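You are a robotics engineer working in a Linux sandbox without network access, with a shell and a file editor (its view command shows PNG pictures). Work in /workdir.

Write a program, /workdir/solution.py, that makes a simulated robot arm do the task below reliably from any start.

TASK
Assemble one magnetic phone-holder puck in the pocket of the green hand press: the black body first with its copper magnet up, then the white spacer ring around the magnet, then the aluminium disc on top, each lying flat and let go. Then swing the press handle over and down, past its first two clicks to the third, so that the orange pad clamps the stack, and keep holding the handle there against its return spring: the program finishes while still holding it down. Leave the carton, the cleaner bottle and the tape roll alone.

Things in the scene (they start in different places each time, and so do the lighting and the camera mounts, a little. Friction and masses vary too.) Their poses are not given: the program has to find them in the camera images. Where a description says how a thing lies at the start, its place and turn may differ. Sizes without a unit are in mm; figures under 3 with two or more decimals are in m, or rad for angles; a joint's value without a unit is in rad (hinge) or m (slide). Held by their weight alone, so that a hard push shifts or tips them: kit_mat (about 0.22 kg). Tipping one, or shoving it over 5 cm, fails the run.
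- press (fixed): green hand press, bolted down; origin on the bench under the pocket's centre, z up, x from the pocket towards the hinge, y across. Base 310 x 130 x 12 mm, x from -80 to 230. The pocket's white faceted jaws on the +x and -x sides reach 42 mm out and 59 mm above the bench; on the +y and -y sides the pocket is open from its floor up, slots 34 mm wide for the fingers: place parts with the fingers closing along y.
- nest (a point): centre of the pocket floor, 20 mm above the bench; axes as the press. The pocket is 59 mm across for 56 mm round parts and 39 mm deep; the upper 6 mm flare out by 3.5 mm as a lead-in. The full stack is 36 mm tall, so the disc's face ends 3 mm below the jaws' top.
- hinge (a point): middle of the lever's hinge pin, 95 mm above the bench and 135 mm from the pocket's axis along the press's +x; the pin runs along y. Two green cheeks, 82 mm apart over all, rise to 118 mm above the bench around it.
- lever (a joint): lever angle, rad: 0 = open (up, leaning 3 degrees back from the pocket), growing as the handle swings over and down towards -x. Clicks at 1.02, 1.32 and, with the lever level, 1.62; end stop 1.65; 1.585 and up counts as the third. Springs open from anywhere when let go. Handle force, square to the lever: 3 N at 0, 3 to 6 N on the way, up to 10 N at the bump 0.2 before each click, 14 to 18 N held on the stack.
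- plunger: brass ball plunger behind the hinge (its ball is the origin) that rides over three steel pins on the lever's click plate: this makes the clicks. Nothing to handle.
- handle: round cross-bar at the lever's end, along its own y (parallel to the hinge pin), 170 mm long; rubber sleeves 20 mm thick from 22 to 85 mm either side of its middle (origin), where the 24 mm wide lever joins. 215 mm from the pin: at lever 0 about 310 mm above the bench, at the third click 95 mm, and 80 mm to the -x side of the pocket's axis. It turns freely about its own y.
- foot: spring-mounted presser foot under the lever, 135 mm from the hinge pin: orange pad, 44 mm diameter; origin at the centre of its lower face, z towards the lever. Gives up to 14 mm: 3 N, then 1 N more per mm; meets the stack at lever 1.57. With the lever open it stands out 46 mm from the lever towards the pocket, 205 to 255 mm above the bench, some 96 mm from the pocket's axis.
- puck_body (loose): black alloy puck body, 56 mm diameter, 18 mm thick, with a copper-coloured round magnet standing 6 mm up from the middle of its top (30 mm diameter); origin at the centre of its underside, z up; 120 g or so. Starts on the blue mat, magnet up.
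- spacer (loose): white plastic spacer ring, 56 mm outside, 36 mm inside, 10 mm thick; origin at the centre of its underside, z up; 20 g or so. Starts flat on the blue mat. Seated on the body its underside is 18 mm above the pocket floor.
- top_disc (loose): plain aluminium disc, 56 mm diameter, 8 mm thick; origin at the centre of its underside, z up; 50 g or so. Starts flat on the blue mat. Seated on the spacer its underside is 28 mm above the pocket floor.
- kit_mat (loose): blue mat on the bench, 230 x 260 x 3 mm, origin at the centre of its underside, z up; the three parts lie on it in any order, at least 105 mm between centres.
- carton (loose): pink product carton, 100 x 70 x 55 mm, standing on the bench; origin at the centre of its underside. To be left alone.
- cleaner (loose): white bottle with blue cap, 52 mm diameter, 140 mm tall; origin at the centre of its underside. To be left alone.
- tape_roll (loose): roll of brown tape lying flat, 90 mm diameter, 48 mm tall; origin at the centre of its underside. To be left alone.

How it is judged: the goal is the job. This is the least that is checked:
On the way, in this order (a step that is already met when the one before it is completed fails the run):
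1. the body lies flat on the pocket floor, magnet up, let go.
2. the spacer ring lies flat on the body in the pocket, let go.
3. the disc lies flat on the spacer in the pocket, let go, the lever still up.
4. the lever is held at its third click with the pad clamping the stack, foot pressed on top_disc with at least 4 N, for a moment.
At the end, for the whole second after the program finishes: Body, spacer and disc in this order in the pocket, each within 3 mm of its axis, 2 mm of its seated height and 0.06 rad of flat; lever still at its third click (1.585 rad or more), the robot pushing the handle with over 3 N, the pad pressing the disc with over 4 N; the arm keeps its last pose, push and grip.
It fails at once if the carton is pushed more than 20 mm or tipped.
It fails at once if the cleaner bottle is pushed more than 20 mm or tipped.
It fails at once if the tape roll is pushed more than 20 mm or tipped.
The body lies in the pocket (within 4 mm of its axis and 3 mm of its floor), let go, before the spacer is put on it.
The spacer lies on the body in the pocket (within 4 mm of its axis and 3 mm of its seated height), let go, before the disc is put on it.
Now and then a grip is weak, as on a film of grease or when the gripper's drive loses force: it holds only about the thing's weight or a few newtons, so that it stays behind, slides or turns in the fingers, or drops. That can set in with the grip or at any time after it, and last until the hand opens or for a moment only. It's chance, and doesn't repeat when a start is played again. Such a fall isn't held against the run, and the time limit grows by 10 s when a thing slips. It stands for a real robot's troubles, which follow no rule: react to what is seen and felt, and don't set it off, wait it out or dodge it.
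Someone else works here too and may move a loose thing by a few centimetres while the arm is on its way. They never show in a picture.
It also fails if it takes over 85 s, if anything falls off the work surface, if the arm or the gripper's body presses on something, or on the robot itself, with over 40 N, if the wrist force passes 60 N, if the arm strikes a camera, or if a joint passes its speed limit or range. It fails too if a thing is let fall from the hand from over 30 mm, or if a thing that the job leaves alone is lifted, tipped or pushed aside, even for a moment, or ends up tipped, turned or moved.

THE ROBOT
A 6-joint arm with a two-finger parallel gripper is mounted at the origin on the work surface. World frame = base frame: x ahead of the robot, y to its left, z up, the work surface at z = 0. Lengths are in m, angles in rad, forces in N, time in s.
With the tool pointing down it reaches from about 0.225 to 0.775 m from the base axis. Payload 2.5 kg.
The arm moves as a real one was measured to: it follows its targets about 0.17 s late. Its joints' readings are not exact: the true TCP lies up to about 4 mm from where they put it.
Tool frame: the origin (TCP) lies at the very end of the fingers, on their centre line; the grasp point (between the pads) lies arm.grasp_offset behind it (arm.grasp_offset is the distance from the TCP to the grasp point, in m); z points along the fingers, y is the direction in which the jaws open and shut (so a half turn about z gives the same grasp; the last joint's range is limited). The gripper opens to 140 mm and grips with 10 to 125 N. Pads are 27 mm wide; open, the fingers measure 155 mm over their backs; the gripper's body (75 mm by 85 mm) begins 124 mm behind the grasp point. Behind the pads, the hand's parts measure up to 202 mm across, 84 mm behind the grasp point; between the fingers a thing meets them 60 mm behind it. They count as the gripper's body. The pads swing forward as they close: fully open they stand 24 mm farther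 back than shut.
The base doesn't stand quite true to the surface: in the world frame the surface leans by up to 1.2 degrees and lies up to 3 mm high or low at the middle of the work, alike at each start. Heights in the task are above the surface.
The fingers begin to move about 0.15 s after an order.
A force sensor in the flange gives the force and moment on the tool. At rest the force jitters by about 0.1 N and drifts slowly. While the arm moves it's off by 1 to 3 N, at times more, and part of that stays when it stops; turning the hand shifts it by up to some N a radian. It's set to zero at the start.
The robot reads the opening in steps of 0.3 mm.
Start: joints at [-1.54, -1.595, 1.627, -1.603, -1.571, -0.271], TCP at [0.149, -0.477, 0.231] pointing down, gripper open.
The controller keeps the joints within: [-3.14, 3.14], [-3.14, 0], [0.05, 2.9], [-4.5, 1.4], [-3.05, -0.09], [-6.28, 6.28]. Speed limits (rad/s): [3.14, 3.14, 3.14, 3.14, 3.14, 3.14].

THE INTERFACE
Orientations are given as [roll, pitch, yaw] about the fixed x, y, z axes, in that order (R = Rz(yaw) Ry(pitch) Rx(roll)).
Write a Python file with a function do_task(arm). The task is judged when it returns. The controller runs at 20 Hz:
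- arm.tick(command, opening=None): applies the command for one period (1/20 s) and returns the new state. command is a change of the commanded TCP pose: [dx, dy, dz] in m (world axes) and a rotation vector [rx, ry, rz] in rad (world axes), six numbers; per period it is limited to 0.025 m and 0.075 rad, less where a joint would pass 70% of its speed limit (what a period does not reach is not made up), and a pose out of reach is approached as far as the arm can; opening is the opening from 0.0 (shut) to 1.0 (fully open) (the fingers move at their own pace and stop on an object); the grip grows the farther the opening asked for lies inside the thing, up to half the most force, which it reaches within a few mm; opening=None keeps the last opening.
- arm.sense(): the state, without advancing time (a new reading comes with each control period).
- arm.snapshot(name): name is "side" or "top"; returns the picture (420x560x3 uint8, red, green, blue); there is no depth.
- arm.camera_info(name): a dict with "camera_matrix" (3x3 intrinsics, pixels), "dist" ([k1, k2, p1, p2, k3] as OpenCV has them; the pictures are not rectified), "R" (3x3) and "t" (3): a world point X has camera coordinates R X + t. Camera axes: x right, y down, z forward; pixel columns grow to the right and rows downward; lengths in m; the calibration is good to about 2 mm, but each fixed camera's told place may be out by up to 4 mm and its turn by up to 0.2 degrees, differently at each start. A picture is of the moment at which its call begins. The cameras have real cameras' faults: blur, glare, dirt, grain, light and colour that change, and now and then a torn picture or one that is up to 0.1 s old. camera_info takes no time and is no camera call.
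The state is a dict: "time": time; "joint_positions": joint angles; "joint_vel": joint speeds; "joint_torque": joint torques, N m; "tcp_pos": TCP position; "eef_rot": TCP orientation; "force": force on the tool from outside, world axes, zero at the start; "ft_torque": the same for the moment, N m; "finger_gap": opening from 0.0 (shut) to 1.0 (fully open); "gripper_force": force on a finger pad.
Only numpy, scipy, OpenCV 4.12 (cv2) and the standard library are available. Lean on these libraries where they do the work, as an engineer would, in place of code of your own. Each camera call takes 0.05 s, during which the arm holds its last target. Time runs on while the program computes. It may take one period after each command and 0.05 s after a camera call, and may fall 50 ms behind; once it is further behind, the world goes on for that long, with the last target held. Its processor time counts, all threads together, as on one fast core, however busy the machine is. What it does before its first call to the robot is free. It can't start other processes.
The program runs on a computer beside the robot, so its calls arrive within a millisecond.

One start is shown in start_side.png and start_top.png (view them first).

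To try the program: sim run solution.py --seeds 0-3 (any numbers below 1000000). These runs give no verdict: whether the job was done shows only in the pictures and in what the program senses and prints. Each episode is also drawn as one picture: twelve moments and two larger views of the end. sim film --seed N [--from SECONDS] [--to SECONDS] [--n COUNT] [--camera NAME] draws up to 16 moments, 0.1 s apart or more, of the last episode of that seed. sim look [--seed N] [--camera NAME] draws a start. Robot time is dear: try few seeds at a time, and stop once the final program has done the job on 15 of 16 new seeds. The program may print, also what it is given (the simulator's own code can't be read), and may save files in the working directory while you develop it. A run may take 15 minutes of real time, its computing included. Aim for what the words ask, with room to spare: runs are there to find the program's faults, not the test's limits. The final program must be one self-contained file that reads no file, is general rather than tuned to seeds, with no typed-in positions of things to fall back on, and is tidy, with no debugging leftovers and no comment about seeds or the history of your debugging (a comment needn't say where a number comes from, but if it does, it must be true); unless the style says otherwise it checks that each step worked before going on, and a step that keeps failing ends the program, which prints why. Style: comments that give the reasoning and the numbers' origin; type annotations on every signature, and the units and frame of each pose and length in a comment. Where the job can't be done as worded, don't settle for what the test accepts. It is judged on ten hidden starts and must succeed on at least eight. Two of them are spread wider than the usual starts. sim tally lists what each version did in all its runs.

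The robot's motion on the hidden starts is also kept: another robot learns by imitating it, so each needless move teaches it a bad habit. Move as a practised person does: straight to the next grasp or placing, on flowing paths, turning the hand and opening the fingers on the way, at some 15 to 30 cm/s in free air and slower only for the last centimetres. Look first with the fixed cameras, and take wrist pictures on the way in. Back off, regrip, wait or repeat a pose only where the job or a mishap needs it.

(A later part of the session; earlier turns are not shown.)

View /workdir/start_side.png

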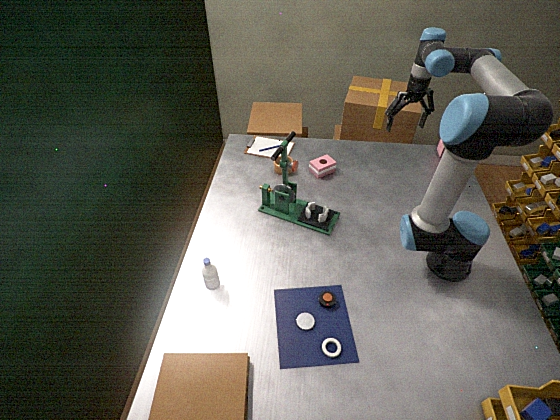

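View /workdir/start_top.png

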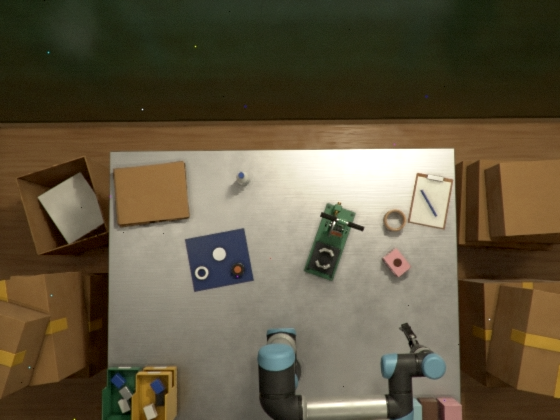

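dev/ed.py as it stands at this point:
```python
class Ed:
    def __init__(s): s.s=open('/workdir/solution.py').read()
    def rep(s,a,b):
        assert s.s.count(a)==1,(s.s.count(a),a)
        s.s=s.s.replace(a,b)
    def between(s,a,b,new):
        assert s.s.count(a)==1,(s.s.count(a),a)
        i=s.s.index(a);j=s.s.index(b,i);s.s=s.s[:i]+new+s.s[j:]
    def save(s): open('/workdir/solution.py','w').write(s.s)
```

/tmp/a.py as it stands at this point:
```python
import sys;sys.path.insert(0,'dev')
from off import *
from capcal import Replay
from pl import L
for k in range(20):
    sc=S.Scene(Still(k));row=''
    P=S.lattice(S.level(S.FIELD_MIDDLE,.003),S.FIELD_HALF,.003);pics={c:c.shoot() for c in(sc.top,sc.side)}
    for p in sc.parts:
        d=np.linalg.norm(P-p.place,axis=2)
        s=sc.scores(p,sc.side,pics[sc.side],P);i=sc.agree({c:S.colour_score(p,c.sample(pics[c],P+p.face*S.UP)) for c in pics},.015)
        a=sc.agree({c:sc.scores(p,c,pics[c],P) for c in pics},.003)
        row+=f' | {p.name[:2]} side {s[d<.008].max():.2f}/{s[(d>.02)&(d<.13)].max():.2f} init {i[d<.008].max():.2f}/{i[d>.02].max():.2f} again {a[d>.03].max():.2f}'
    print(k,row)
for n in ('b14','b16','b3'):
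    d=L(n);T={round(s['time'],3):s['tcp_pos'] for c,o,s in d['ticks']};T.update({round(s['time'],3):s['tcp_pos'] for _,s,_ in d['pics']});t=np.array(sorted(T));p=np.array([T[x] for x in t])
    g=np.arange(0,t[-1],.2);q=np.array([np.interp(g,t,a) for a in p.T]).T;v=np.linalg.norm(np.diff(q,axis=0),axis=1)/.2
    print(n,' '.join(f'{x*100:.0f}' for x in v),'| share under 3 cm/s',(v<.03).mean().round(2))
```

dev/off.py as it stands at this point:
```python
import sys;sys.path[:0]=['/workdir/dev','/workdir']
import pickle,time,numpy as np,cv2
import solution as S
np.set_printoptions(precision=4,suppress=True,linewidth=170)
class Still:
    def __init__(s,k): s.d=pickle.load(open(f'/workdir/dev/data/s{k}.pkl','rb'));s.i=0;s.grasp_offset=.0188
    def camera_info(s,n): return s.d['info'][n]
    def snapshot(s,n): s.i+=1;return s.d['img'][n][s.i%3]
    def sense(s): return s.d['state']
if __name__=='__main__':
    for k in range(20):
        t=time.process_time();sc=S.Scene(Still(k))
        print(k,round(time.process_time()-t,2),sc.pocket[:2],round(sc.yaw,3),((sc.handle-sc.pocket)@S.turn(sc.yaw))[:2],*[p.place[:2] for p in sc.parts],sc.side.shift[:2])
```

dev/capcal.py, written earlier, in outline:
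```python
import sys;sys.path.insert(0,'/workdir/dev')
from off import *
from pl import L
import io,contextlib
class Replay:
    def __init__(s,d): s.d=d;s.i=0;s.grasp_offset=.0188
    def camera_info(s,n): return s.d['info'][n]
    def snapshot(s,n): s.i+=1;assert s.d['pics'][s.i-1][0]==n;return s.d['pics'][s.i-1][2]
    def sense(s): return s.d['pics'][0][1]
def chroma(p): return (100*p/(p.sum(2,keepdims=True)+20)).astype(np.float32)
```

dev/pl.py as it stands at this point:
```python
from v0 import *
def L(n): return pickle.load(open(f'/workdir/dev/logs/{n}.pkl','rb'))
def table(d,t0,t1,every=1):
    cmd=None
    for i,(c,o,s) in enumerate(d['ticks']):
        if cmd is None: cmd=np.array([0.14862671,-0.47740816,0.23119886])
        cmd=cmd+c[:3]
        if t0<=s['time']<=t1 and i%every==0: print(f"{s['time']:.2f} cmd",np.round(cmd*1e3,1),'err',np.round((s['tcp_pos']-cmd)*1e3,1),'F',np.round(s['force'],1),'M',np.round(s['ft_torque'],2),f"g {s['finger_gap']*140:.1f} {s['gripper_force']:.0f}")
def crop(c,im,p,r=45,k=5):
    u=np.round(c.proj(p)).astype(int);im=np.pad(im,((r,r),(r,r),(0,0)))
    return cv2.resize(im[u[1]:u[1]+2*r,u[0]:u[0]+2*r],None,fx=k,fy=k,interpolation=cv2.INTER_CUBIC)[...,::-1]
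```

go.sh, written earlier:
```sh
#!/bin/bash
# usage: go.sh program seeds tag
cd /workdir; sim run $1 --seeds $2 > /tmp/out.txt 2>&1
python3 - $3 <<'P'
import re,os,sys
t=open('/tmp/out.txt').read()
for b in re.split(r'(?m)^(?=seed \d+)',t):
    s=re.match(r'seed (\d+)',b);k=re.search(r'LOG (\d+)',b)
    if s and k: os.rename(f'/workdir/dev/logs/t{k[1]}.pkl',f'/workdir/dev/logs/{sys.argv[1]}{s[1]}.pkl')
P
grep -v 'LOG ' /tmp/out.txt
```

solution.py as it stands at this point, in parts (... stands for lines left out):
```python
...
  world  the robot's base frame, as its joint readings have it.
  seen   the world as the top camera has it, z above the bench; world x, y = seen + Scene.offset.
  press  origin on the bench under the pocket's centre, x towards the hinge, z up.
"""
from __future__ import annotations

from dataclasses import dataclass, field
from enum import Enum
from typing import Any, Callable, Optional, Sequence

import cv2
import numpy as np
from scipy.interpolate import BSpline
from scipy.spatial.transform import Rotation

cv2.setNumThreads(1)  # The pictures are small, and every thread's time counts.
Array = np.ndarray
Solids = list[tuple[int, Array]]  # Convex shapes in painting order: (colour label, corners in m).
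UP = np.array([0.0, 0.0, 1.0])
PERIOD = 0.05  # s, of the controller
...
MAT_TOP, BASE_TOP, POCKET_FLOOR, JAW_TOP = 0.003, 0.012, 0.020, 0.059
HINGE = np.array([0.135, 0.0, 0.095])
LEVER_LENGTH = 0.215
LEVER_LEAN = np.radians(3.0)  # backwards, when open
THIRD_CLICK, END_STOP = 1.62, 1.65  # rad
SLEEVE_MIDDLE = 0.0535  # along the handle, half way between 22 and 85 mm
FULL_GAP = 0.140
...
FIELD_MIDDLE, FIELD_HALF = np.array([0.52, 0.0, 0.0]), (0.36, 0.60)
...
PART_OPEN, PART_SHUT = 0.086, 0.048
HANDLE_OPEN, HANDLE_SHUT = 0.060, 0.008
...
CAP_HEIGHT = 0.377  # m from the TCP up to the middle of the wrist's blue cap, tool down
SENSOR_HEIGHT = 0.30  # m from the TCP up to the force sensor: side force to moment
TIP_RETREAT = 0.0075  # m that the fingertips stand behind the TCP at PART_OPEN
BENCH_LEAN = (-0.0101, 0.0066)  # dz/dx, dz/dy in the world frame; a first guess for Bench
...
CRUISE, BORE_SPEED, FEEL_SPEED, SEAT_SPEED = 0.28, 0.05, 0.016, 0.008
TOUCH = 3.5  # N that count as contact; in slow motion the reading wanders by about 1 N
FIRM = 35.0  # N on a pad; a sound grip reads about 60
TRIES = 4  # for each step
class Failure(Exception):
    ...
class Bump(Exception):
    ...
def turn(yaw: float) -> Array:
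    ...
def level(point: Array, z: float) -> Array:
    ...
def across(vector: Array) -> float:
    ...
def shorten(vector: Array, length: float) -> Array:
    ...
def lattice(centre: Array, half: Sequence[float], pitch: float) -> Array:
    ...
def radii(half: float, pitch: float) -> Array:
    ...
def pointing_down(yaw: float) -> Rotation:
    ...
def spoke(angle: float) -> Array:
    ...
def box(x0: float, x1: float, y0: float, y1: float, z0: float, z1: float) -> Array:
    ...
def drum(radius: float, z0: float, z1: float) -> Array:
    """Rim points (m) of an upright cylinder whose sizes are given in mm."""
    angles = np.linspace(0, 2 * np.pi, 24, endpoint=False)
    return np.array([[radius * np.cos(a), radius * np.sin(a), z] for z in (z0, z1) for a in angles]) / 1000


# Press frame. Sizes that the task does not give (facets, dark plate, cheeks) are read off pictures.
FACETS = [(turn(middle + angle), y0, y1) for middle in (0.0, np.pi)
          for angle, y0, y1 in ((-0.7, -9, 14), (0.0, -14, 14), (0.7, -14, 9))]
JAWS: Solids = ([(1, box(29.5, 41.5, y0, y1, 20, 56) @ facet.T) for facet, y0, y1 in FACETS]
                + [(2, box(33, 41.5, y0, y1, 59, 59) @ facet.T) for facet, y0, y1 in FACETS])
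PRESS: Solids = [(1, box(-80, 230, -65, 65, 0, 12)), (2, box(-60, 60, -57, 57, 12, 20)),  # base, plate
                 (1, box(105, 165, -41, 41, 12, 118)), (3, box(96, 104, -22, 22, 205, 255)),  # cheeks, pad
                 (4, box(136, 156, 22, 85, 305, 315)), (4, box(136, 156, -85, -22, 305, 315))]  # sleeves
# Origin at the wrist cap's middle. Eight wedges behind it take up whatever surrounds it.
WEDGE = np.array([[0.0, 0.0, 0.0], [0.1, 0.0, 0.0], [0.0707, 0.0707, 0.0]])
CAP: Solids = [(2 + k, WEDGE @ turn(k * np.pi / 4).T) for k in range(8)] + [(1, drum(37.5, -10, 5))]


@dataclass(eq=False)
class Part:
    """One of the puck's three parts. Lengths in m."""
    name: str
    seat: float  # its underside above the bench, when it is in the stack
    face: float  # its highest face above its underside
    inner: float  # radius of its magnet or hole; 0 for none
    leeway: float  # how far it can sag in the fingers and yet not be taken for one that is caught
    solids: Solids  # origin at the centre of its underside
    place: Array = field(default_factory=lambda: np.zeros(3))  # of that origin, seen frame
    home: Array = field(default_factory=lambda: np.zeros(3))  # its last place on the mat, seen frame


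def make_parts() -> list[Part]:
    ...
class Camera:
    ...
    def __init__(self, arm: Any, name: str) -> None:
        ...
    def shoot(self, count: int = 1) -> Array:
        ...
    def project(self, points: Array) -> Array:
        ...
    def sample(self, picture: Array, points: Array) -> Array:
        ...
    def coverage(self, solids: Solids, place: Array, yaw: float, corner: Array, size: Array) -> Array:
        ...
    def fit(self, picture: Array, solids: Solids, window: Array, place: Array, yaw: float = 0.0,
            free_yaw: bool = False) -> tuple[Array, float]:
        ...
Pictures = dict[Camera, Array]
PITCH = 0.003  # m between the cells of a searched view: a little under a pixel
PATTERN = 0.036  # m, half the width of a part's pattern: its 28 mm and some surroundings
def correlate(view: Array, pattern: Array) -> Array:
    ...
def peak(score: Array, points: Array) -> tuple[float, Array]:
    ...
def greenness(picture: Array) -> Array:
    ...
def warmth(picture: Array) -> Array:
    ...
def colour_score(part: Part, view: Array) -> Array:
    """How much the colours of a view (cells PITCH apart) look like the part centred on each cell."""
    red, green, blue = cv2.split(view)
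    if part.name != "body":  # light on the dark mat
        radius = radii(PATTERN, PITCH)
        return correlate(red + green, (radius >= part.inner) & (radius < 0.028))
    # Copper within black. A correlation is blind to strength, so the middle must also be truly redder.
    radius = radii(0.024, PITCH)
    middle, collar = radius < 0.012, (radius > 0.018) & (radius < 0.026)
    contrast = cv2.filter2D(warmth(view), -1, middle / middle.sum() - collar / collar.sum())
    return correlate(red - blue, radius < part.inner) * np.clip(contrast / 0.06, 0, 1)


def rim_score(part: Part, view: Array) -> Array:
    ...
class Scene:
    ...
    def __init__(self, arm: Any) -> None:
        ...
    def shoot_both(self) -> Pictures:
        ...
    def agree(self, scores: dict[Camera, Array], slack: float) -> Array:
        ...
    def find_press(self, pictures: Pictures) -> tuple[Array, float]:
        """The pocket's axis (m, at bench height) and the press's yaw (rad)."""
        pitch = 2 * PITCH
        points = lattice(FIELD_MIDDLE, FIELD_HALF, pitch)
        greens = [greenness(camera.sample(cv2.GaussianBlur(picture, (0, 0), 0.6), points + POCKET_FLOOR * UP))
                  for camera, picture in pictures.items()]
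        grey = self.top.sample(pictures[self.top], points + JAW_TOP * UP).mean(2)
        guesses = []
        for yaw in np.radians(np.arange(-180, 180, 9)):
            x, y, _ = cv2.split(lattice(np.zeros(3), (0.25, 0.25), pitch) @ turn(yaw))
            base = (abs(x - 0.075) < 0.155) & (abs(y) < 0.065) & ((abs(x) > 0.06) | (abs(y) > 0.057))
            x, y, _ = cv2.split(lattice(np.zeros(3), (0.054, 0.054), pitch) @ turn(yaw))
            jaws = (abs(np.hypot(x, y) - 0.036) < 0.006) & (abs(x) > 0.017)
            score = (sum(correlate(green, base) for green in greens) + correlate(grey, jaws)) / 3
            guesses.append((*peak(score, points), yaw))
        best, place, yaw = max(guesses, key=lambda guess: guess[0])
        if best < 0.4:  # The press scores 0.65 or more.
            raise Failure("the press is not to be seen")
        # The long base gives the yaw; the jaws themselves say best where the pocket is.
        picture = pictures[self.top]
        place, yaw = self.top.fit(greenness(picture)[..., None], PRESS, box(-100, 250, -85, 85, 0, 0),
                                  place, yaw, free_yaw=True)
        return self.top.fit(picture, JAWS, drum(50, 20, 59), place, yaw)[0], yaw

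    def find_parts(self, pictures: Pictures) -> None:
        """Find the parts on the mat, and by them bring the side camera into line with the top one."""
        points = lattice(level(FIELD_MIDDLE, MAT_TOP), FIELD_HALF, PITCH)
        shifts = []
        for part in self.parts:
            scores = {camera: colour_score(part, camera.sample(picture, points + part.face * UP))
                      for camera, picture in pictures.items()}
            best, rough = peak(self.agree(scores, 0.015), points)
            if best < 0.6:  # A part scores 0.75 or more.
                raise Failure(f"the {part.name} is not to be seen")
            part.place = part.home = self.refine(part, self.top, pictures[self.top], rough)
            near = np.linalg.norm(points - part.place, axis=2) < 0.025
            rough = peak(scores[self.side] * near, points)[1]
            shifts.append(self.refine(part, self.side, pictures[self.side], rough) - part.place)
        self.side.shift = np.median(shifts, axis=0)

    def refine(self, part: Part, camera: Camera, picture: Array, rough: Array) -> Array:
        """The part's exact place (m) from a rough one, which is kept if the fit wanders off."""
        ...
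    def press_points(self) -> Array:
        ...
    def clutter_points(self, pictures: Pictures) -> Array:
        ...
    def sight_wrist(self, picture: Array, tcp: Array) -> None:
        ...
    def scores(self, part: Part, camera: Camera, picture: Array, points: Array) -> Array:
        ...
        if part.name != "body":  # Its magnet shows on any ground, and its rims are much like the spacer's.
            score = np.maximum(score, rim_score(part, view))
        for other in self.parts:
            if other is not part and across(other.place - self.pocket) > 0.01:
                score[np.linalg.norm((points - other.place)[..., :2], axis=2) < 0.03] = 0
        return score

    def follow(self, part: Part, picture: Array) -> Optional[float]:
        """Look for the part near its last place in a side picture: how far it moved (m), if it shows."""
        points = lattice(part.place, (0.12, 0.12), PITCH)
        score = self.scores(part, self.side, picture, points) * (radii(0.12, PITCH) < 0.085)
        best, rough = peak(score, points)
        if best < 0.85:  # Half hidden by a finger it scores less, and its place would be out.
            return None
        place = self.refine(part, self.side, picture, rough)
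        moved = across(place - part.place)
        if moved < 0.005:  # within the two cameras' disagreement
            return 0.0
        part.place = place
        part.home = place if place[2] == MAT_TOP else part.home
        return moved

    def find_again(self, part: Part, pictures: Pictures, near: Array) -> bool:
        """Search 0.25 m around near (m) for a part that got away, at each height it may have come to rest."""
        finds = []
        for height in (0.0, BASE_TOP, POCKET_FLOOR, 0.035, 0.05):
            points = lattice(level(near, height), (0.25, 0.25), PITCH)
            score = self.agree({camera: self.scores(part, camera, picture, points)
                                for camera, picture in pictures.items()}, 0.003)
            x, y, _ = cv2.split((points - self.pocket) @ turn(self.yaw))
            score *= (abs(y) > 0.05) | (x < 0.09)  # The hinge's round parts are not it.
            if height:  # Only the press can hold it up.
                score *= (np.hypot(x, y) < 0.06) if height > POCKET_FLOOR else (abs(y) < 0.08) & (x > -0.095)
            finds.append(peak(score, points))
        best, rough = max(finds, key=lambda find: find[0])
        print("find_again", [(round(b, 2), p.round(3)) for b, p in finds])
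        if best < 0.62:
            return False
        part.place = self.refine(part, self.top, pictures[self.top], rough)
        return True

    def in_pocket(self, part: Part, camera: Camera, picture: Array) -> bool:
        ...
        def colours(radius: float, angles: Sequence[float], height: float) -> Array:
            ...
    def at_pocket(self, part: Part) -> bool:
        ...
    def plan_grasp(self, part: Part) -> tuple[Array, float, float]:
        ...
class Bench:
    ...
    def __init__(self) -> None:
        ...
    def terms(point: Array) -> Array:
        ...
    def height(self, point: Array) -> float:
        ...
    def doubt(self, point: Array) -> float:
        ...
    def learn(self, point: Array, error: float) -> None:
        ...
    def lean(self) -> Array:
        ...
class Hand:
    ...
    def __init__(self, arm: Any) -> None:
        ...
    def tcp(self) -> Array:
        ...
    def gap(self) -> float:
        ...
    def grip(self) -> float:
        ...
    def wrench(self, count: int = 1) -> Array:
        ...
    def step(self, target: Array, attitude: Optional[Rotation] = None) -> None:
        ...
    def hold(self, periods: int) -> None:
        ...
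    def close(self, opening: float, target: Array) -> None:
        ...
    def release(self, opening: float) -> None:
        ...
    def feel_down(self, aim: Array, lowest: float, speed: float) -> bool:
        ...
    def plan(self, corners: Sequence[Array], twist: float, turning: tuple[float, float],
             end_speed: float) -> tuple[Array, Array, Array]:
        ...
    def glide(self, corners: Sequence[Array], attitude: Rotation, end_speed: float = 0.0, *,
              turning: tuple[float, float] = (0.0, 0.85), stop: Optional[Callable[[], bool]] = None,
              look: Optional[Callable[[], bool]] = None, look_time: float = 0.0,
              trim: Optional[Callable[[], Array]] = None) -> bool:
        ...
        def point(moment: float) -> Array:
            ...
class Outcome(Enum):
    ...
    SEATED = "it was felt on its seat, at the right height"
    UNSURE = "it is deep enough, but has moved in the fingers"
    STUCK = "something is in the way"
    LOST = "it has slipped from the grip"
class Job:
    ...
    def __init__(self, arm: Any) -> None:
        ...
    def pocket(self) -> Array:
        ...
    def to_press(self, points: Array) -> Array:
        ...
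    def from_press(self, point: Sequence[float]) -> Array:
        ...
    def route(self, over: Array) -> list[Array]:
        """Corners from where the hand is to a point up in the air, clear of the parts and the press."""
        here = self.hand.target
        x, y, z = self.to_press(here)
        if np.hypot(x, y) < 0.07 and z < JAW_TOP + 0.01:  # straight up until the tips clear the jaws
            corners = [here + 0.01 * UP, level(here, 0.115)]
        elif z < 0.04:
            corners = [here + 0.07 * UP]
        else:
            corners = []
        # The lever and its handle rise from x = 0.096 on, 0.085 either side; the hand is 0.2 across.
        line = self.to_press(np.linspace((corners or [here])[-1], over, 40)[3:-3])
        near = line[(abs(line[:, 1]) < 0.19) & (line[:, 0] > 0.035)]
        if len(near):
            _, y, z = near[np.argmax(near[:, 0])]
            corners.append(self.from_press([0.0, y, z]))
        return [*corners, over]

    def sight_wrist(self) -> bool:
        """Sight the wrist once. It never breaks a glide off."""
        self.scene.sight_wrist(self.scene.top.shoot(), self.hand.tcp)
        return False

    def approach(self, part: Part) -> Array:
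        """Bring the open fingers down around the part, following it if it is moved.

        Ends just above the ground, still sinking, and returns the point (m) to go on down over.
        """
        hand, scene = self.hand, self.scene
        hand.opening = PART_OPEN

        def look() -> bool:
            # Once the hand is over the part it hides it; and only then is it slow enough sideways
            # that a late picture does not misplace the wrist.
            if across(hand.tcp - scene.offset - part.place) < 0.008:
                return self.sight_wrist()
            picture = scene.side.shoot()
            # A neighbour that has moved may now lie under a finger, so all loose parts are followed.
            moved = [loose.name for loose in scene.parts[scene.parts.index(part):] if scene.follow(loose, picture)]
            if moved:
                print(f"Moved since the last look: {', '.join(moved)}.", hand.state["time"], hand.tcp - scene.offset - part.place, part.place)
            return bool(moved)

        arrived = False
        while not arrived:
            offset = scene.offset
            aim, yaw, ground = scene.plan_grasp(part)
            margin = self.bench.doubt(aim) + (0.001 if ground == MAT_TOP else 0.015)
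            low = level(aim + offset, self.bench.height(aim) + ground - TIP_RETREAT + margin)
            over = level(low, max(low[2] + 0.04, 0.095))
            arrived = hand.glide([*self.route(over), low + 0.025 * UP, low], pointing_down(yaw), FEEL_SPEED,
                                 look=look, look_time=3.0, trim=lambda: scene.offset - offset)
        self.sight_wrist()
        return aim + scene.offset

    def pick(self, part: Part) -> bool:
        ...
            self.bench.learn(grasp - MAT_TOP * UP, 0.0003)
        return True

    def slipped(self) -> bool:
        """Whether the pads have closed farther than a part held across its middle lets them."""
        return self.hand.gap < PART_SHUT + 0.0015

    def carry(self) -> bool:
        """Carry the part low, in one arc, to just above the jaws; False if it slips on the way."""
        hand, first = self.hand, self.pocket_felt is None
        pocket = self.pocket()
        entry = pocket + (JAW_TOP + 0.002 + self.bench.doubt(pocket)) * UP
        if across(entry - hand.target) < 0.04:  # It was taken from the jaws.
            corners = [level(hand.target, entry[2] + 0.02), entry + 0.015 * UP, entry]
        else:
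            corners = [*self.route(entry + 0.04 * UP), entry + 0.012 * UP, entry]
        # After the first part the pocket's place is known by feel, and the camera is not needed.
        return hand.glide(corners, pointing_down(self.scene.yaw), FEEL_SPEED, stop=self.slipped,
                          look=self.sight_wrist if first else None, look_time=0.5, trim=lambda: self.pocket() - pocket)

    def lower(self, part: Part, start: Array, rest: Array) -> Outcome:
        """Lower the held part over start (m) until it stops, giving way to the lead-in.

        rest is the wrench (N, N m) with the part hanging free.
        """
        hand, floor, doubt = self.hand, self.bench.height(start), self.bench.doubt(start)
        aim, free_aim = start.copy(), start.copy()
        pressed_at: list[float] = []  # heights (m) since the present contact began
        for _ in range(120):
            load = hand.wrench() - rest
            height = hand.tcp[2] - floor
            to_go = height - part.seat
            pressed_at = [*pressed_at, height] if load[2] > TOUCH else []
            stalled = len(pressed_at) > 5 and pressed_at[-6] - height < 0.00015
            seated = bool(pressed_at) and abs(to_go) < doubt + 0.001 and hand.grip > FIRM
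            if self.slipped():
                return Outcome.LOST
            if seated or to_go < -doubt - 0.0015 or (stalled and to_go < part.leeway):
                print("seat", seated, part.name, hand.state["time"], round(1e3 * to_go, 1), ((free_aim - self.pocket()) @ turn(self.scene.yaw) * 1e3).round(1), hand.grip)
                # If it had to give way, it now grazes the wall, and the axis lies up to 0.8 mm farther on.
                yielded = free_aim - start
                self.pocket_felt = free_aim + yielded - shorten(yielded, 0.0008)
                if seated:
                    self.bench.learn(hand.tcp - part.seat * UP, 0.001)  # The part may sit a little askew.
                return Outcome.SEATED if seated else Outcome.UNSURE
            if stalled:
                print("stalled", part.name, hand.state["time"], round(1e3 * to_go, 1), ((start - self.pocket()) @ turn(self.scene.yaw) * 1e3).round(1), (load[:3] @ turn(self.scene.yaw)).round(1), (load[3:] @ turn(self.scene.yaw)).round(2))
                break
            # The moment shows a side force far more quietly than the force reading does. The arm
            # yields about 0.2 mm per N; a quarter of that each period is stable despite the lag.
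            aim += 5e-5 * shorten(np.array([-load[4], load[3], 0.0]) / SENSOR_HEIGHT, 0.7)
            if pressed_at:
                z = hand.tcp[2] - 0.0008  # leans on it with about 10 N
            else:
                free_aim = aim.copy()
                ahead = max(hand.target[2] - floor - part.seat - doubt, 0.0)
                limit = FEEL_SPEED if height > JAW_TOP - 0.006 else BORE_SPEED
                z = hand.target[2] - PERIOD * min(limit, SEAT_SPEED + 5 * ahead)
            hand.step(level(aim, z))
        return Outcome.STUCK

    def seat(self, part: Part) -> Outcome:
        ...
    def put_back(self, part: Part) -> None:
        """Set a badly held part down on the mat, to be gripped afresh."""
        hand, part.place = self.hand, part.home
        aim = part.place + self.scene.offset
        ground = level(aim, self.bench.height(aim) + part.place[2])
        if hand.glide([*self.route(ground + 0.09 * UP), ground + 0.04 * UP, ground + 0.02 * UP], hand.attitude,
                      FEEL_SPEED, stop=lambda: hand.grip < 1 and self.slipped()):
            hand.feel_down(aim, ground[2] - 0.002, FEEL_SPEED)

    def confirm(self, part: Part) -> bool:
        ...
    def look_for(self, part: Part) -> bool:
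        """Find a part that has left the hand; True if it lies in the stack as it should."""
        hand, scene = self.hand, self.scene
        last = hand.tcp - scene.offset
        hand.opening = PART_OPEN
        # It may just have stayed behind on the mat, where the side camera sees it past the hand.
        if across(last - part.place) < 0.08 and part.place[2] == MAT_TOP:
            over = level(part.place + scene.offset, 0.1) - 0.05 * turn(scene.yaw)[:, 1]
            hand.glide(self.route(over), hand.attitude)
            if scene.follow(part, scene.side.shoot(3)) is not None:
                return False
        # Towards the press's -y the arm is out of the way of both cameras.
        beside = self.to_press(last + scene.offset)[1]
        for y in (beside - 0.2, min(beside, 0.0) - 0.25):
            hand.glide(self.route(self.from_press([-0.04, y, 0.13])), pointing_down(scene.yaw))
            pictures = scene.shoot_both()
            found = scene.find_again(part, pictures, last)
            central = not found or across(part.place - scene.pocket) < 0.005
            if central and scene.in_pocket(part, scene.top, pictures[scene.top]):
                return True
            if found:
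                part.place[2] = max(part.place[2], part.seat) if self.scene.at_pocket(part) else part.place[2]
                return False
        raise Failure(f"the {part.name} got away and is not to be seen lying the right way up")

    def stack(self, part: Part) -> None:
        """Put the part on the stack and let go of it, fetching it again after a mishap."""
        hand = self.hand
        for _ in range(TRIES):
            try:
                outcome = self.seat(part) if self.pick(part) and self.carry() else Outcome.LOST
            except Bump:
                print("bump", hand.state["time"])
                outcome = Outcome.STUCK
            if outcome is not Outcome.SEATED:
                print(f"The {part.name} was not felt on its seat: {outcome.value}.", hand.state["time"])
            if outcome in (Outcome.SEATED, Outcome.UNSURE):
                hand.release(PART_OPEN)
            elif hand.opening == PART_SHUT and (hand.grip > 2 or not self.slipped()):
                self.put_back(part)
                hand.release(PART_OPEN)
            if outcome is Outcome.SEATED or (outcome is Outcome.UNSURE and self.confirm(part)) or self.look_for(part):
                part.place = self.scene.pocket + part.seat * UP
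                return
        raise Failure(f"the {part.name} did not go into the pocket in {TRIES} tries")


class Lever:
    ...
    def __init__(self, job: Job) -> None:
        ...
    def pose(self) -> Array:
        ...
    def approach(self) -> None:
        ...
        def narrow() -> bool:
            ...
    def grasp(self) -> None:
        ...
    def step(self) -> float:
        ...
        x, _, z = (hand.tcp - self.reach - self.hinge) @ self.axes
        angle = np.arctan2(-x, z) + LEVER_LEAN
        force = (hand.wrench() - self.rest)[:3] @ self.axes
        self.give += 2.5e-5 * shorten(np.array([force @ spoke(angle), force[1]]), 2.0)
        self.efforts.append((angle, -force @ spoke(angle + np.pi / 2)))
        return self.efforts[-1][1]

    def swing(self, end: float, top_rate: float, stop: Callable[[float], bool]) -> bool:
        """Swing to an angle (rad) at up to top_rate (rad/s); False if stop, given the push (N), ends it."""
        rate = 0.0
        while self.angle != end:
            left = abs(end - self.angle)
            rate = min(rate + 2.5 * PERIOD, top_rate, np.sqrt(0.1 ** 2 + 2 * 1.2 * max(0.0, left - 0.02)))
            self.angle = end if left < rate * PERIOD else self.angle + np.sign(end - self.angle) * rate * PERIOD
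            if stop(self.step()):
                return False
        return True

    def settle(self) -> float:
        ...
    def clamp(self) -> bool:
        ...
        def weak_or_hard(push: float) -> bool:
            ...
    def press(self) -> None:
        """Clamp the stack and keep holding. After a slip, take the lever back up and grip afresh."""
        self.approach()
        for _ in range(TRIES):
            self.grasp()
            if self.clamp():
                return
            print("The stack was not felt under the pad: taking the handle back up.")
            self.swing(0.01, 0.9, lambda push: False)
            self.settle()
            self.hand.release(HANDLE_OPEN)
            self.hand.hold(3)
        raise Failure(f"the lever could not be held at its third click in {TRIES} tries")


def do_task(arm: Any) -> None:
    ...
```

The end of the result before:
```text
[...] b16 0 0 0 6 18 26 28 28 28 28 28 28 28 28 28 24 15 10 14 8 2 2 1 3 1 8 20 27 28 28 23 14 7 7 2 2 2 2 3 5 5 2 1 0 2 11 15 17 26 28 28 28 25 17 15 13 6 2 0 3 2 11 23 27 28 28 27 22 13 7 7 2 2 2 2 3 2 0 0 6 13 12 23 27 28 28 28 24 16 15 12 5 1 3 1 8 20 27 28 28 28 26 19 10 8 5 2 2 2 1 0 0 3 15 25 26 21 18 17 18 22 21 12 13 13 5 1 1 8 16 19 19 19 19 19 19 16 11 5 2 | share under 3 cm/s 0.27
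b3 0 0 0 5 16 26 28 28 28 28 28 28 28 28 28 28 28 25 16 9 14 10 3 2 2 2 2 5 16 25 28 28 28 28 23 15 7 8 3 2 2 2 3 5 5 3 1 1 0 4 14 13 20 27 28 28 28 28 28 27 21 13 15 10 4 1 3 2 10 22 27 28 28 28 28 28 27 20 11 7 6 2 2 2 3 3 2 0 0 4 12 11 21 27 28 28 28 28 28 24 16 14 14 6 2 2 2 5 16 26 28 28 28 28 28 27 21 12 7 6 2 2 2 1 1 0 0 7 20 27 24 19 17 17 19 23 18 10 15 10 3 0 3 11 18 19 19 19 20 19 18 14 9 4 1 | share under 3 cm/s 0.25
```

```bash
cd /workdir; python3 - <<'E'
import sys;sys.path.insert(0,'dev')
from ed import Ed
e=Ed()
e.rep("correlate(red - blue, radius < part.inner)","correlate(np.maximum(red - blue, 0), radius < part.inner)")
e.rep("if best < 0.6:  # A part scores 0.75 or more.","if best < 0.68:  # A part scores about 0.8 or more, other things about 0.65 at most.")
e.rep("        self.side.shift = np.median(shifts, axis=0)\n","""        self.side.shift = np.median(shifts, axis=0)
        for part in self.parts:
            part.plain_score = self.search_near(part, pictures[self.side])[0]
""")
e.rep("its last place on the mat, seen frame\n","its last place on the mat, seen frame\n    plain_score: float = 1.0  # what it scores in this light, in plain view of the side camera\n")
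e.between("    def follow(","        place = self.refine(part, self.side",'''    def search_near(self, part: Part, picture: Array) -> tuple[float, Array]:
        """The best score and its place (m) within 85 mm of the part's last place, in a side picture."""
        points = lattice(part.place, (0.12, 0.12), PITCH)
        return peak(self.scores(part, self.side, picture, points) * (radii(0.12, PITCH) < 0.085), points)

    def follow(self, part: Part, picture: Array) -> Optional[float]:
        """Update the part's place from a side picture: how far it has moved (m), or None if it is hidden."""
        best, rough = self.search_near(part, picture)
        if best < max(0.88 * part.plain_score, 0.7):  # Half behind a finger, its place would be out.
            return None
''')
e.rep("""            central = not found or across(part.place - scene.pocket) < 0.005
            if central and scene""","""            askew = found and scene.at_pocket(part) and across(part.place - scene.pocket) > 0.005
            if not askew and scene""")
e.save()
E
cat > /tmp/a.py <<'E'
import sys;sys.path.insert(0,'dev')
from off import *
from capcal import Replay
from pl import L
R=[]
for k in range(20):
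    sc=S.Scene(Still(k));P=S.lattice(S.level(S.FIELD_MIDDLE,.003),S.FIELD_HALF,.003);pics={c:c.shoot() for c in(sc.top,sc.side)};p=sc.parts[0]
    d=np.linalg.norm(P-p.place,axis=2);s=sc.scores(p,sc.side,pics[sc.side],P);i=sc.agree({c:S.colour_score(p,c.sample(pics[c],P+p.face*S.UP)) for c in pics},.015)
    R.append([p.plain_score,s[(d>.02)&(d<.13)].max(),i[d<.008].max(),i[d>.02].max()])
print(np.round(R,2).T)
for k in 'a0 a1 a4 a5 a6 a7 a8 b3 b14 b16'.split():
    d=L(k);sc=S.Scene(Replay(d));T=d['ticks']
    cl=[T[j][2]['time'] for j in range(1,len(T)) if T[j][1]<.4 and T[j-1][1]>.6];row='';tm=0
    for n,s,im in d['pics'][6:]:
        i=np.searchsorted(cl,s['time']-.01)
        if n=='side' and i<3:
            t=time.process_time()
            for p in sc.parts[i:]:
                a=S.across(s['tcp_pos']-sc.offset-p.place);pl=p.place.copy();m=sc.follow(p,im.astype(np.float32));p.place=pl
                if m or (a<.06 and p is sc.parts[i]): row+=f' {p.name[0]}{a*1e3:.0f}:{m if m is None else "FALSE-MOVE %d"%(m*1e3) if m else "ok"}'
            tm=max(tm,time.process_time()-t)
    print(k,row,round(tm,3))
E
python3 /tmp/a.py
echo "{'drop':{'body':[('y',.155)],'spacer':[('y',.075)],'disc':[('y',.04)]}}" > dev/faults.txt; dev/go.sh dev/inj.py 12 i | sed 's/array//g' | cut -c1-220
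```

```text
[[0.97 0.98 0.98 0.96 0.96 0.78 0.98 0.97 0.97 0.98 0.93 0.98 0.98 0.98 0.97 0.97 0.87 0.97 0.98 0.92]
 [0.26 0.47 0.48 0.46 0.46 0.18 0.36 0.45 0.1  0.34 0.21 0.46 0.36 0.32 0.51 0.37 0.14 0.3  0.34 0.25]
 [0.96 0.96 0.96 0.95 0.95 0.87 0.95 0.95 0.95 0.93 0.94 0.97 0.96 0.95 0.96 0.96 0.91 0.95 0.95 0.93]
 [0.62 0.63 0.62 0.61 0.61 0.63 0.59 0.61 0.62 0.61 0.58 0.6  0.64 0.61 0.58 0.6  0.61 0.63 0.63 0.64]]
a0  b47:ok s55:ok s18:None d25:ok 0.019
a1  b28:ok s47:ok d34:ok 0.014
a4  b35:ok s41:ok d21:ok 0.015
a5  b24:ok s26:ok d28:ok 0.018
a6  b42:ok b13:ok s45:ok d49:ok d12:ok 0.014
a7  b43:ok b14:None s59:ok s19:None d35:ok 0.013
a8  b27:ok s50:ok s12:None d20:None 0.019
b3  b40:ok b10:None s58:ok s19:None d33:ok 0.017
b14  b37:ok b9:None s24:None d42:ok d10:None 0.012
b16  b39:ok b10:ok s21:None d32:ok 0.018
seed 12: ran (37.53 s, 0.23 s of it while the program computed)
  peaks (forces smoothed over 0.04 s; joint_speed as a share of its limit): {'wrist_N': 22.51, 'joint_speed': 0.46}
  printed:
    touch body 5.2333 True 0.3
    INJECT drop body 6.38 [-0.025  0.145  0.083]
    The body was not felt on its seat: it has slipped from the grip. 6.7333
    find_again [(0.92, ([0.529, 0.088, 0.   ])), (0.83, ([0.526, 0.085, 0.012])), (0.72, ([0.526, 0.085, 0.02 ])), (0.28, ([0.481, 0.028, 0.035])), (0.27, ([0.481, 0.028, 0.05 ]))]
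    in_pocket [ 0.   -0.01 -0.01 -0.    0.   -0.   -0.02  0.01] [-0.17 -0.16 -0.   -0.01 -0.02  0.01  0.05 -0.14]
    Moved since the last look: body. 8.1333 [-0.13835618 -0.18259191  0.13055561] [0.52978788 0.08527368 0.        ]
    Moved since the last look: body. 8.4833 [-0.11895028 -0.15157245  0.12639901] [0.52682084 0.07580159 0.        ]
    Moved since the last look: body. 8.6333 [-0.10512395 -0.13830962  0.12203441] [0.52982084 0.08480159 0.        ]
    touch body 12.3833 True 0.8
    seat True body 16.7333 0.5 [-2.6 -0.9  0. ] 63.25207516551018
    touch spacer 19.8333 True -0.0
    INJECT drop spacer 21.63 [-0.016  0.064  0.095]
    The spacer was not felt on its seat: it has slipped from the grip. 21.9833
    find_again [(0.41, ([0.499, 0.009, 0.   ])), (0.55, ([ 0.502, -0.003,  0.012])), (0.64, ([0.499, 0.003, 0.02 ])), (0.76, ([0.499, 0.006, 0.035])), (0.71, ([0.496, 0.012, 0.05 ]))]
    in_pocket [0.59 0.58 0.58 0.6  0.63 0.63 0.63 0.61] [0.99 1.11 1.13 1.1  1.04 1.08 1.05 0.9 ]
    touch disc 26.6833 True 0.1
    INJECT drop disc 28.53 [0.001 0.039 0.095]
    The disc was not felt on its seat: it has slipped from the grip. 28.8833
    find_again [(0.51, ([0.548, 0.115, 0.   ])), (0.49, ([ 0.503, -0.005,  0.012])), (0.58, ([ 0.503, -0.008,  0.02 ])), (0.71, ([0.503, 0.001, 0.035])), (0.74, ([0.503, 0.007, 0.05 ]))]
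    in_pocket [0.04 0.02 0.02 0.02 0.03 0.02 0.02 0.02] [0.94 0.96 0.95 0.98 0.95 0.98 1.03 1.  ]
    handle 33.4833 0.016626000000000002 [2.3 0.3 3. ]
    clamp 36.2333 7.9 16.4 1.626 [-0.0006 -0.0006]
    Done: the stack is clamped and the handle held at its third click.
seed 12 drawn, picture: /workdir/pics/film_41_12.png
1 run
```

```bash
cd /workdir; python3 - <<'E'
import sys,re;sys.path.insert(0,'dev')
from ed import Ed
e=Ed()
e.between("            picture = scene.side.shoot()\n            # A neighbour","        arrived = False",'''            picture = scene.side.shoot()
            if not any(scene.follow(other, picture) for other in loose):
                return False
            print("A part seems to have been moved: aiming anew.")
            picture = scene.side.shoot()  # A torn picture can feign a move; a second one undoes that.
            for other in loose:
                scene.follow(other, picture)
            return True

        def trim() -> Array:
            return scene.offset - offset

''')
e.rep("        hand.opening = PART_OPEN\n\n        def look","        loose = scene.parts[scene.parts.index(part):]  # A neighbour may get moved under a finger, too.\n        hand.opening = PART_OPEN\n\n        def look")
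e.rep("trim=lambda: scene.offset - offset)","trim=trim)")
e.rep("        if moved < 0.005:  # within the two cameras' disagreement","        if moved < (0.005 if place[2] == MAT_TOP else 0.015):  # The cameras were matched on the mat only.")
e.rep("""        return [*corners, over]
""","""        return [*corners, over]
""")
e.between("        # The lever and its handle rise","    def sight_wrist(self) -> bool",'''        line = np.linspace((corners or [here])[-1], over, 40)[3:-3]
        vias = []  # (how far along the line, the corner)
        # Near the 0.225 m inner reach the base joint would have to race.
        inmost = int(np.argmin(np.hypot(line[:, 0], line[:, 1])))
        if across(line[inmost]) < 0.27:
            vias.append((inmost, level(line[inmost] * 0.31 / across(line[inmost]), line[inmost, 2])))
        # The lever and its handle rise from x = 0.096 on, 0.085 either side; the hand is 0.2 across.
        x, y, z = self.to_press(line).T
        closest = int(np.argmax(x * (abs(y) < 0.19)))
        if x[closest] > 0.035 and abs(y[closest]) < 0.19:
            vias.append((closest, self.from_press([0.0, y[closest], z[closest]])))
        return [*corners, *(via for _, via in sorted(vias, key=itemgetter(0))), over]

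''')
e.rep("from enum import Enum\n","from enum import Enum\nfrom operator import itemgetter\n")
e.rep("key=lambda guess: guess[0]","key=itemgetter(0)");e.rep("key=lambda find: find[0]","key=itemgetter(0)")
e.between('    def find_again(',"            score = self.agree(",'''    def find_again(self, part: Part, pictures: Pictures, last: Array) -> bool:
        """Search for a part that got away between its old place and last (m), and 0.2 m around."""
        middle, half = (part.place + last) / 2, abs(part.place - last)[:2] / 2 + 0.2
        finds = []
        for height in (0.0, BASE_TOP, POCKET_FLOOR, 0.035, 0.05):  # the last two: on the stack or the jaws
            points = lattice(level(middle, height), half, PITCH)
''')
e.rep("        if best < 0.62:\n","        if best < 0.62:  # In the open it scores over 0.9, among the jaws about 0.75.\n")
e.between("        # After the first part the pocket's","    def lower(",'''
        def trim() -> Array:
            return self.pocket() - pocket

        # After the first part the pocket's place is known by feel, and the camera is not needed.
        return hand.glide(corners, pointing_down(self.scene.yaw), FEEL_SPEED, stop=self.slipped,
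                          look=self.sight_wrist if first else None, look_time=0.5, trim=trim)

''')
e.rep("stop=lambda: hand.grip < 1 and self.slipped())","stop=self.empty)")
e.rep("(hand.grip > 2 or not self.slipped())","not self.empty()")
e.rep("    def carry(self)",'''    def empty(self) -> bool:
        """Whether the part is out of the fingers altogether."""
        return self.slipped() and self.hand.grip < 2

    def carry(self)''')
e.rep("top_rate: float, stop: Callable[[float], bool]) -> bool:","top_rate: float, stop: Optional[Callable[[float], bool]] = None) -> bool:")
e.rep("            if stop(self.step()):\n","            push = self.step()\n            if stop is not None and stop(push):\n")
e.rep("self.swing(0.01, 0.9, lambda push: False)","self.swing(0.01, 0.9)")
e.s=re.sub(r'(?m)^ +print\("(find_again|in_pocket|touch|seat|stalled|bump|handle|clamp)",.*\n','',e.s)
e.rep('{outcome.value}.", hand.state["time"])','{outcome.value}.")')
e.save()
E
grep -n "print(\|lambda" solution.py; awk 'length>120{print FILENAME": "FNR": "length}' solution.py; sed -n '1,60p;395,520p' solution.py
```

```text
149:    place: Array = field(default_factory=lambda: np.zeros(3))  # of that origin, seen frame
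150:    home: Array = field(default_factory=lambda: np.zeros(3))  # its last place on the mat, seen frame
772:            print("A part seems to have been moved: aiming anew.")
942:                print(f"The {part.name} was not felt on its seat: {outcome.value}.")
1060:            print("The stack was not felt under the pad: taking the handle back up.")
1075:        print("Done: the stack is clamped and the handle held at its third click.")
1077:        print(f"Stopped: {reason}.")
1079:        print("Stopped: the hand ran into something.")
solution.py: 808: 123
"""Stack a phone-holder puck in the hand press, then hold the handle at its third click.

The pocket leaves 1.5 mm around a part and 3.5 mm beside a finger, while the top camera may be
10 mm out and the arm 4 mm. So nothing relies on either alone: the top camera sees the parts, the
pocket and the blue cap on the arm's wrist, and its error drops out of their differences. Heights
are felt, and the wrist sensor steers out what is left at the pocket's lead-in.

Units are m, rad, s and N, except for the model shapes, which are typed in mm. Frames:
  world  the robot's base frame, as its joint readings have it.
  seen   the world as the top camera has it, z above the bench; world x, y = seen + Scene.offset.
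  press  origin on the bench under the pocket's centre, x towards the hinge, z up.
"""
from __future__ import annotations

from dataclasses import dataclass, field
from enum import Enum
from operator import itemgetter
from typing import Any, Callable, Optional, Sequence

import cv2
import numpy as np
from scipy.interpolate import BSpline
from scipy.spatial.transform import Rotation

cv2.setNumThreads(1)  # The pictures are small, and every thread's time counts.

Array = np.ndarray
Solids = list[tuple[int, Array]]  # Convex shapes in painting order: (colour label, corners in m).

UP = np.array([0.0, 0.0, 1.0])
PERIOD = 0.05  # s, of the controller

# From the task's description (m above the bench, or press frame).
MAT_TOP, BASE_TOP, POCKET_FLOOR, JAW_TOP = 0.003, 0.012, 0.020, 0.059
HINGE = np.array([0.135, 0.0, 0.095])
LEVER_LENGTH = 0.215
LEVER_LEAN = np.radians(3.0)  # backwards, when open
THIRD_CLICK, END_STOP = 1.62, 1.65  # rad
SLEEVE_MIDDLE = 0.0535  # along the handle, half way between 22 and 85 mm
FULL_GAP = 0.140
# The field that is searched: the bench ahead of the robot, as far as it reaches (seen frame).
FIELD_MIDDLE, FIELD_HALF = np.array([0.52, 0.0, 0.0]), (0.36, 0.60)

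# Finger gaps. Open leaves 15 mm or more on each side; shut lies far enough inside for 60 N.
PART_OPEN, PART_SHUT = 0.086, 0.048
HANDLE_OPEN, HANDLE_SHUT = 0.060, 0.008

# Measured on this robot.
CAP_HEIGHT = 0.377  # m from the TCP up to the middle of the wrist's blue cap, tool down
SENSOR_HEIGHT = 0.30  # m from the TCP up to the force sensor: side force to moment
TIP_RETREAT = 0.0075  # m that the fingertips stand behind the TCP at PART_OPEN
BENCH_LEAN = (-0.0101, 0.0066)  # dz/dx, dz/dy in the world frame; a first guess for Bench

# Speeds, m/s. The arm runs on for 0.17 s after a stop, so the speed sets the force of a contact:
# about 1 N per mm/s on the fingertips, and nearly 3 N per mm/s with the body on the pocket floor.
CRUISE, BORE_SPEED, FEEL_SPEED, SEAT_SPEED = 0.28, 0.05, 0.016, 0.008
TOUCH = 3.5  # N that count as contact; in slow motion the reading wanders by about 1 N
FIRM = 35.0  # N on a pad; a sound grip reads about 60
TRIES = 4  # for each step

    def clutter_points(self, pictures: Pictures) -> Array:
        """Points (m) on top of what is to be left alone: the bottle, and all that is brown or pink."""
        points = lattice(level(FIELD_MIDDLE, 0.14), FIELD_HALF, PITCH)
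        scores = {}
        for camera, picture in pictures.items():
            red, green, blue = cv2.split(camera.sample(picture, points))
            scores[camera] = correlate(blue - (red + green) / 2, radii(0.024, PITCH) < 0.014)
        best, cap = peak(self.agree(scores, 0.006), points)
        bottle = drum(26, 0, 0) + cap if best > 0.8 else np.zeros((0, 3))  # Its blue cap scores over 0.9.
        points = lattice(level(FIELD_MIDDLE, 0.055), FIELD_HALF, 2 * PITCH)
        tint = warmth(self.top.sample(pictures[self.top], points))
        warm = (tint > np.median(tint) + 0.08).astype(np.uint8)
        # Opening with 42 mm keeps cartons and drops the magnet and the press's pad.
        return np.vstack([bottle, points[cv2.morphologyEx(warm, cv2.MORPH_OPEN, np.ones((7, 7))) > 0]])

    def sight_wrist(self, picture: Array, tcp: Array) -> None:
        """Update the offset from a top picture of the wrist cap; tcp (m, world) is of that moment.

        The cap lies on the tool's axis. It is fitted in blue minus red, because in brightness its
        shaded shoulder merges with the arm and shifts it by some mm.
        """
        told = tcp + CAP_HEIGHT * UP
        blueness = picture[..., 2:] - picture[..., :1]
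        points = lattice(told - self.offset, (0.069, 0.069), PITCH)
        red, green, blue = cv2.split(self.top.sample(picture, points))
        score = correlate(green + blue - 2 * red, radii(0.048, PITCH) < 0.038)
        best, rough = peak(score * (radii(0.069, PITCH) < 0.02), points)
        seen = self.top.fit(blueness, CAP, drum(48, 0, 0), rough)[0]
        if best > 0.65 and across(seen - rough) < 0.007:  # It scores over 0.8 unless glare hides it.
            self.sightings.append(told - seen)
            self.offset = np.median(self.sightings[-3:], axis=0)

    def scores(self, part: Part, camera: Camera, picture: Array, points: Array) -> Array:
        """How likely the part is at each grid point (m), on any ground; not where the others are."""
        view = camera.sample(picture, points + part.face * UP)
        score = colour_score(part, view)
        if part.name != "body":  # Its magnet shows on any ground, and its rims are much like the spacer's.
            score = np.maximum(score, rim_score(part, view))
        for other in self.parts:
            if other is not part and across(other.place - self.pocket) > 0.01:
                score[np.linalg.norm((points - other.place)[..., :2], axis=2) < 0.03] = 0
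        return score

    def search_near(self, part: Part, picture: Array) -> tuple[float, Array]:
        """The best score and its place (m) within 85 mm of the part's last place, in a side picture."""
        points = lattice(part.place, (0.12, 0.12), PITCH)
        return peak(self.scores(part, self.side, picture, points) * (radii(0.12, PITCH) < 0.085), points)

    def follow(self, part: Part, picture: Array) -> Optional[float]:
        """Update the part's place from a side picture: how far it has moved (m), or None if it is hidden."""
        best, rough = self.search_near(part, picture)
        if best < max(0.88 * part.plain_score, 0.7):  # Half behind a finger, its place would be out.
            return None
        place = self.refine(part, self.side, picture, rough)
        moved = across(place - part.place)
        if moved < (0.005 if place[2] == MAT_TOP else 0.015):  # The cameras were matched on the mat only.
            return 0.0
        part.place = place
        part.home = place if place[2] == MAT_TOP else part.home
        return moved

    def find_again(self, part: Part, pictures: Pictures, last: Array) -> bool:
        """Search for a part that got away between its old place and last (m), and 0.2 m around."""
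        middle, half = (part.place + last) / 2, abs(part.place - last)[:2] / 2 + 0.2
        finds = []
        for height in (0.0, BASE_TOP, POCKET_FLOOR, 0.035, 0.05):  # the last two: on the stack or the jaws
            points = lattice(level(middle, height), half, PITCH)
            score = self.agree({camera: self.scores(part, camera, picture, points)
                                for camera, picture in pictures.items()}, 0.003)
            x, y, _ = cv2.split((points - self.pocket) @ turn(self.yaw))
            score *= (abs(y) > 0.05) | (x < 0.09)  # The hinge's round parts are not it.
            if height:  # Only the press can hold it up.
                score *= (np.hypot(x, y) < 0.06) if height > POCKET_FLOOR else (abs(y) < 0.08) & (x > -0.095)
            finds.append(peak(score, points))
        best, rough = max(finds, key=itemgetter(0))
        if best < 0.62:  # In the open it scores over 0.9, among the jaws about 0.75.
            return False
        part.place = self.refine(part, self.top, pictures[self.top], rough)
        return True

    def in_pocket(self, part: Part, camera: Camera, picture: Array) -> bool:
        """Whether a picture shows the part uppermost in the pocket.

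        Colours are scaled from the dark plate (0) to the white jaws (1), which takes out the light.
        """
        def colours(radius: float, angles: Sequence[float], height: float) -> Array:
            spots = [turn(self.yaw + angle) @ [radius, 0.0, height] for angle in angles]
            return camera.sample(picture, np.array([spots]) + self.pocket)[0]

        around = np.arange(8) * np.pi / 4
        dark = np.median(colours(0.052, around, POCKET_FLOOR), axis=0)
        span = np.median(colours(0.036, (-0.7, 0, 0.7, 2.44, 3.14, 3.84), JAW_TOP), axis=0) - dark
        if span.min() < 10:
            return False
        middle, ring = ((colours(radius, around, part.seat + part.face) - dark) / span for radius in (0.008, 0.022))
        copper = np.median(middle[:, 0] - middle[:, 2]) > 0.25  # Copper gives over 0.5, the disc under 0.1.
        white = np.sort(ring.mean(1))[2 if camera is self.side else 0] > 0.4  # From the side a jaw hides some.
        return bool({"body": copper and not white, "spacer": copper and white, "disc": white and not copper}[part.name])

    def at_pocket(self, part: Part) -> bool:
        """Whether the part lies in or on the jaws, where the fingers fit only through the slots."""
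        return across(part.place - self.pocket) < 0.04

    def plan_grasp(self, part: Part) -> tuple[Array, float, float]:
        """Where (m) and at what yaw (rad) to grip the part, and the highest ground (m) the tips may meet.

        The press's own yaw needs no turning later, so it is left only to keep 6 mm from something.
        """
        if self.at_pocket(part):
            along = turn(self.yaw)[:, 0]
            return part.place - along * ((part.place - self.pocket) @ along), self.yaw, JAW_TOP
        others = [drum(28, 0, 0) + other.place + other.face * UP for other in self.parts
                  if other is not part and across(other.place - self.pocket) > 0.01]
        points = np.vstack([self.fixtures, *others]) - part.place
        points = points[(points[:, 2] > 0.004) & (np.hypot(points[:, 0], points[:, 1]) < 0.13)]
        tall = points[:, 2] > 0.07  # reaches the finger links, which stand out farther than the tips
        plans = []
        for change in np.radians(np.arange(-90, 90, 5)):
            x, y, _ = np.abs(points @ turn(self.yaw + change)).T
            room = np.where(tall, np.maximum(x - 0.05, y - 0.10), np.maximum(x - 0.0135, abs(y - 0.042) - 0.014))
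            ground = points[room < 0.003, 2].max(initial=0.0)
            plans.append((room.min(initial=0.006) - 0.1 * ground - 0.002 * abs(change), change, ground))
        _, change, ground = max(plans)
        if ground > JAW_TOP:
            raise Failure(f"there is no room for the hand around the {part.name}")
        return part.place, self.yaw + change, part.place[2] + ground
```

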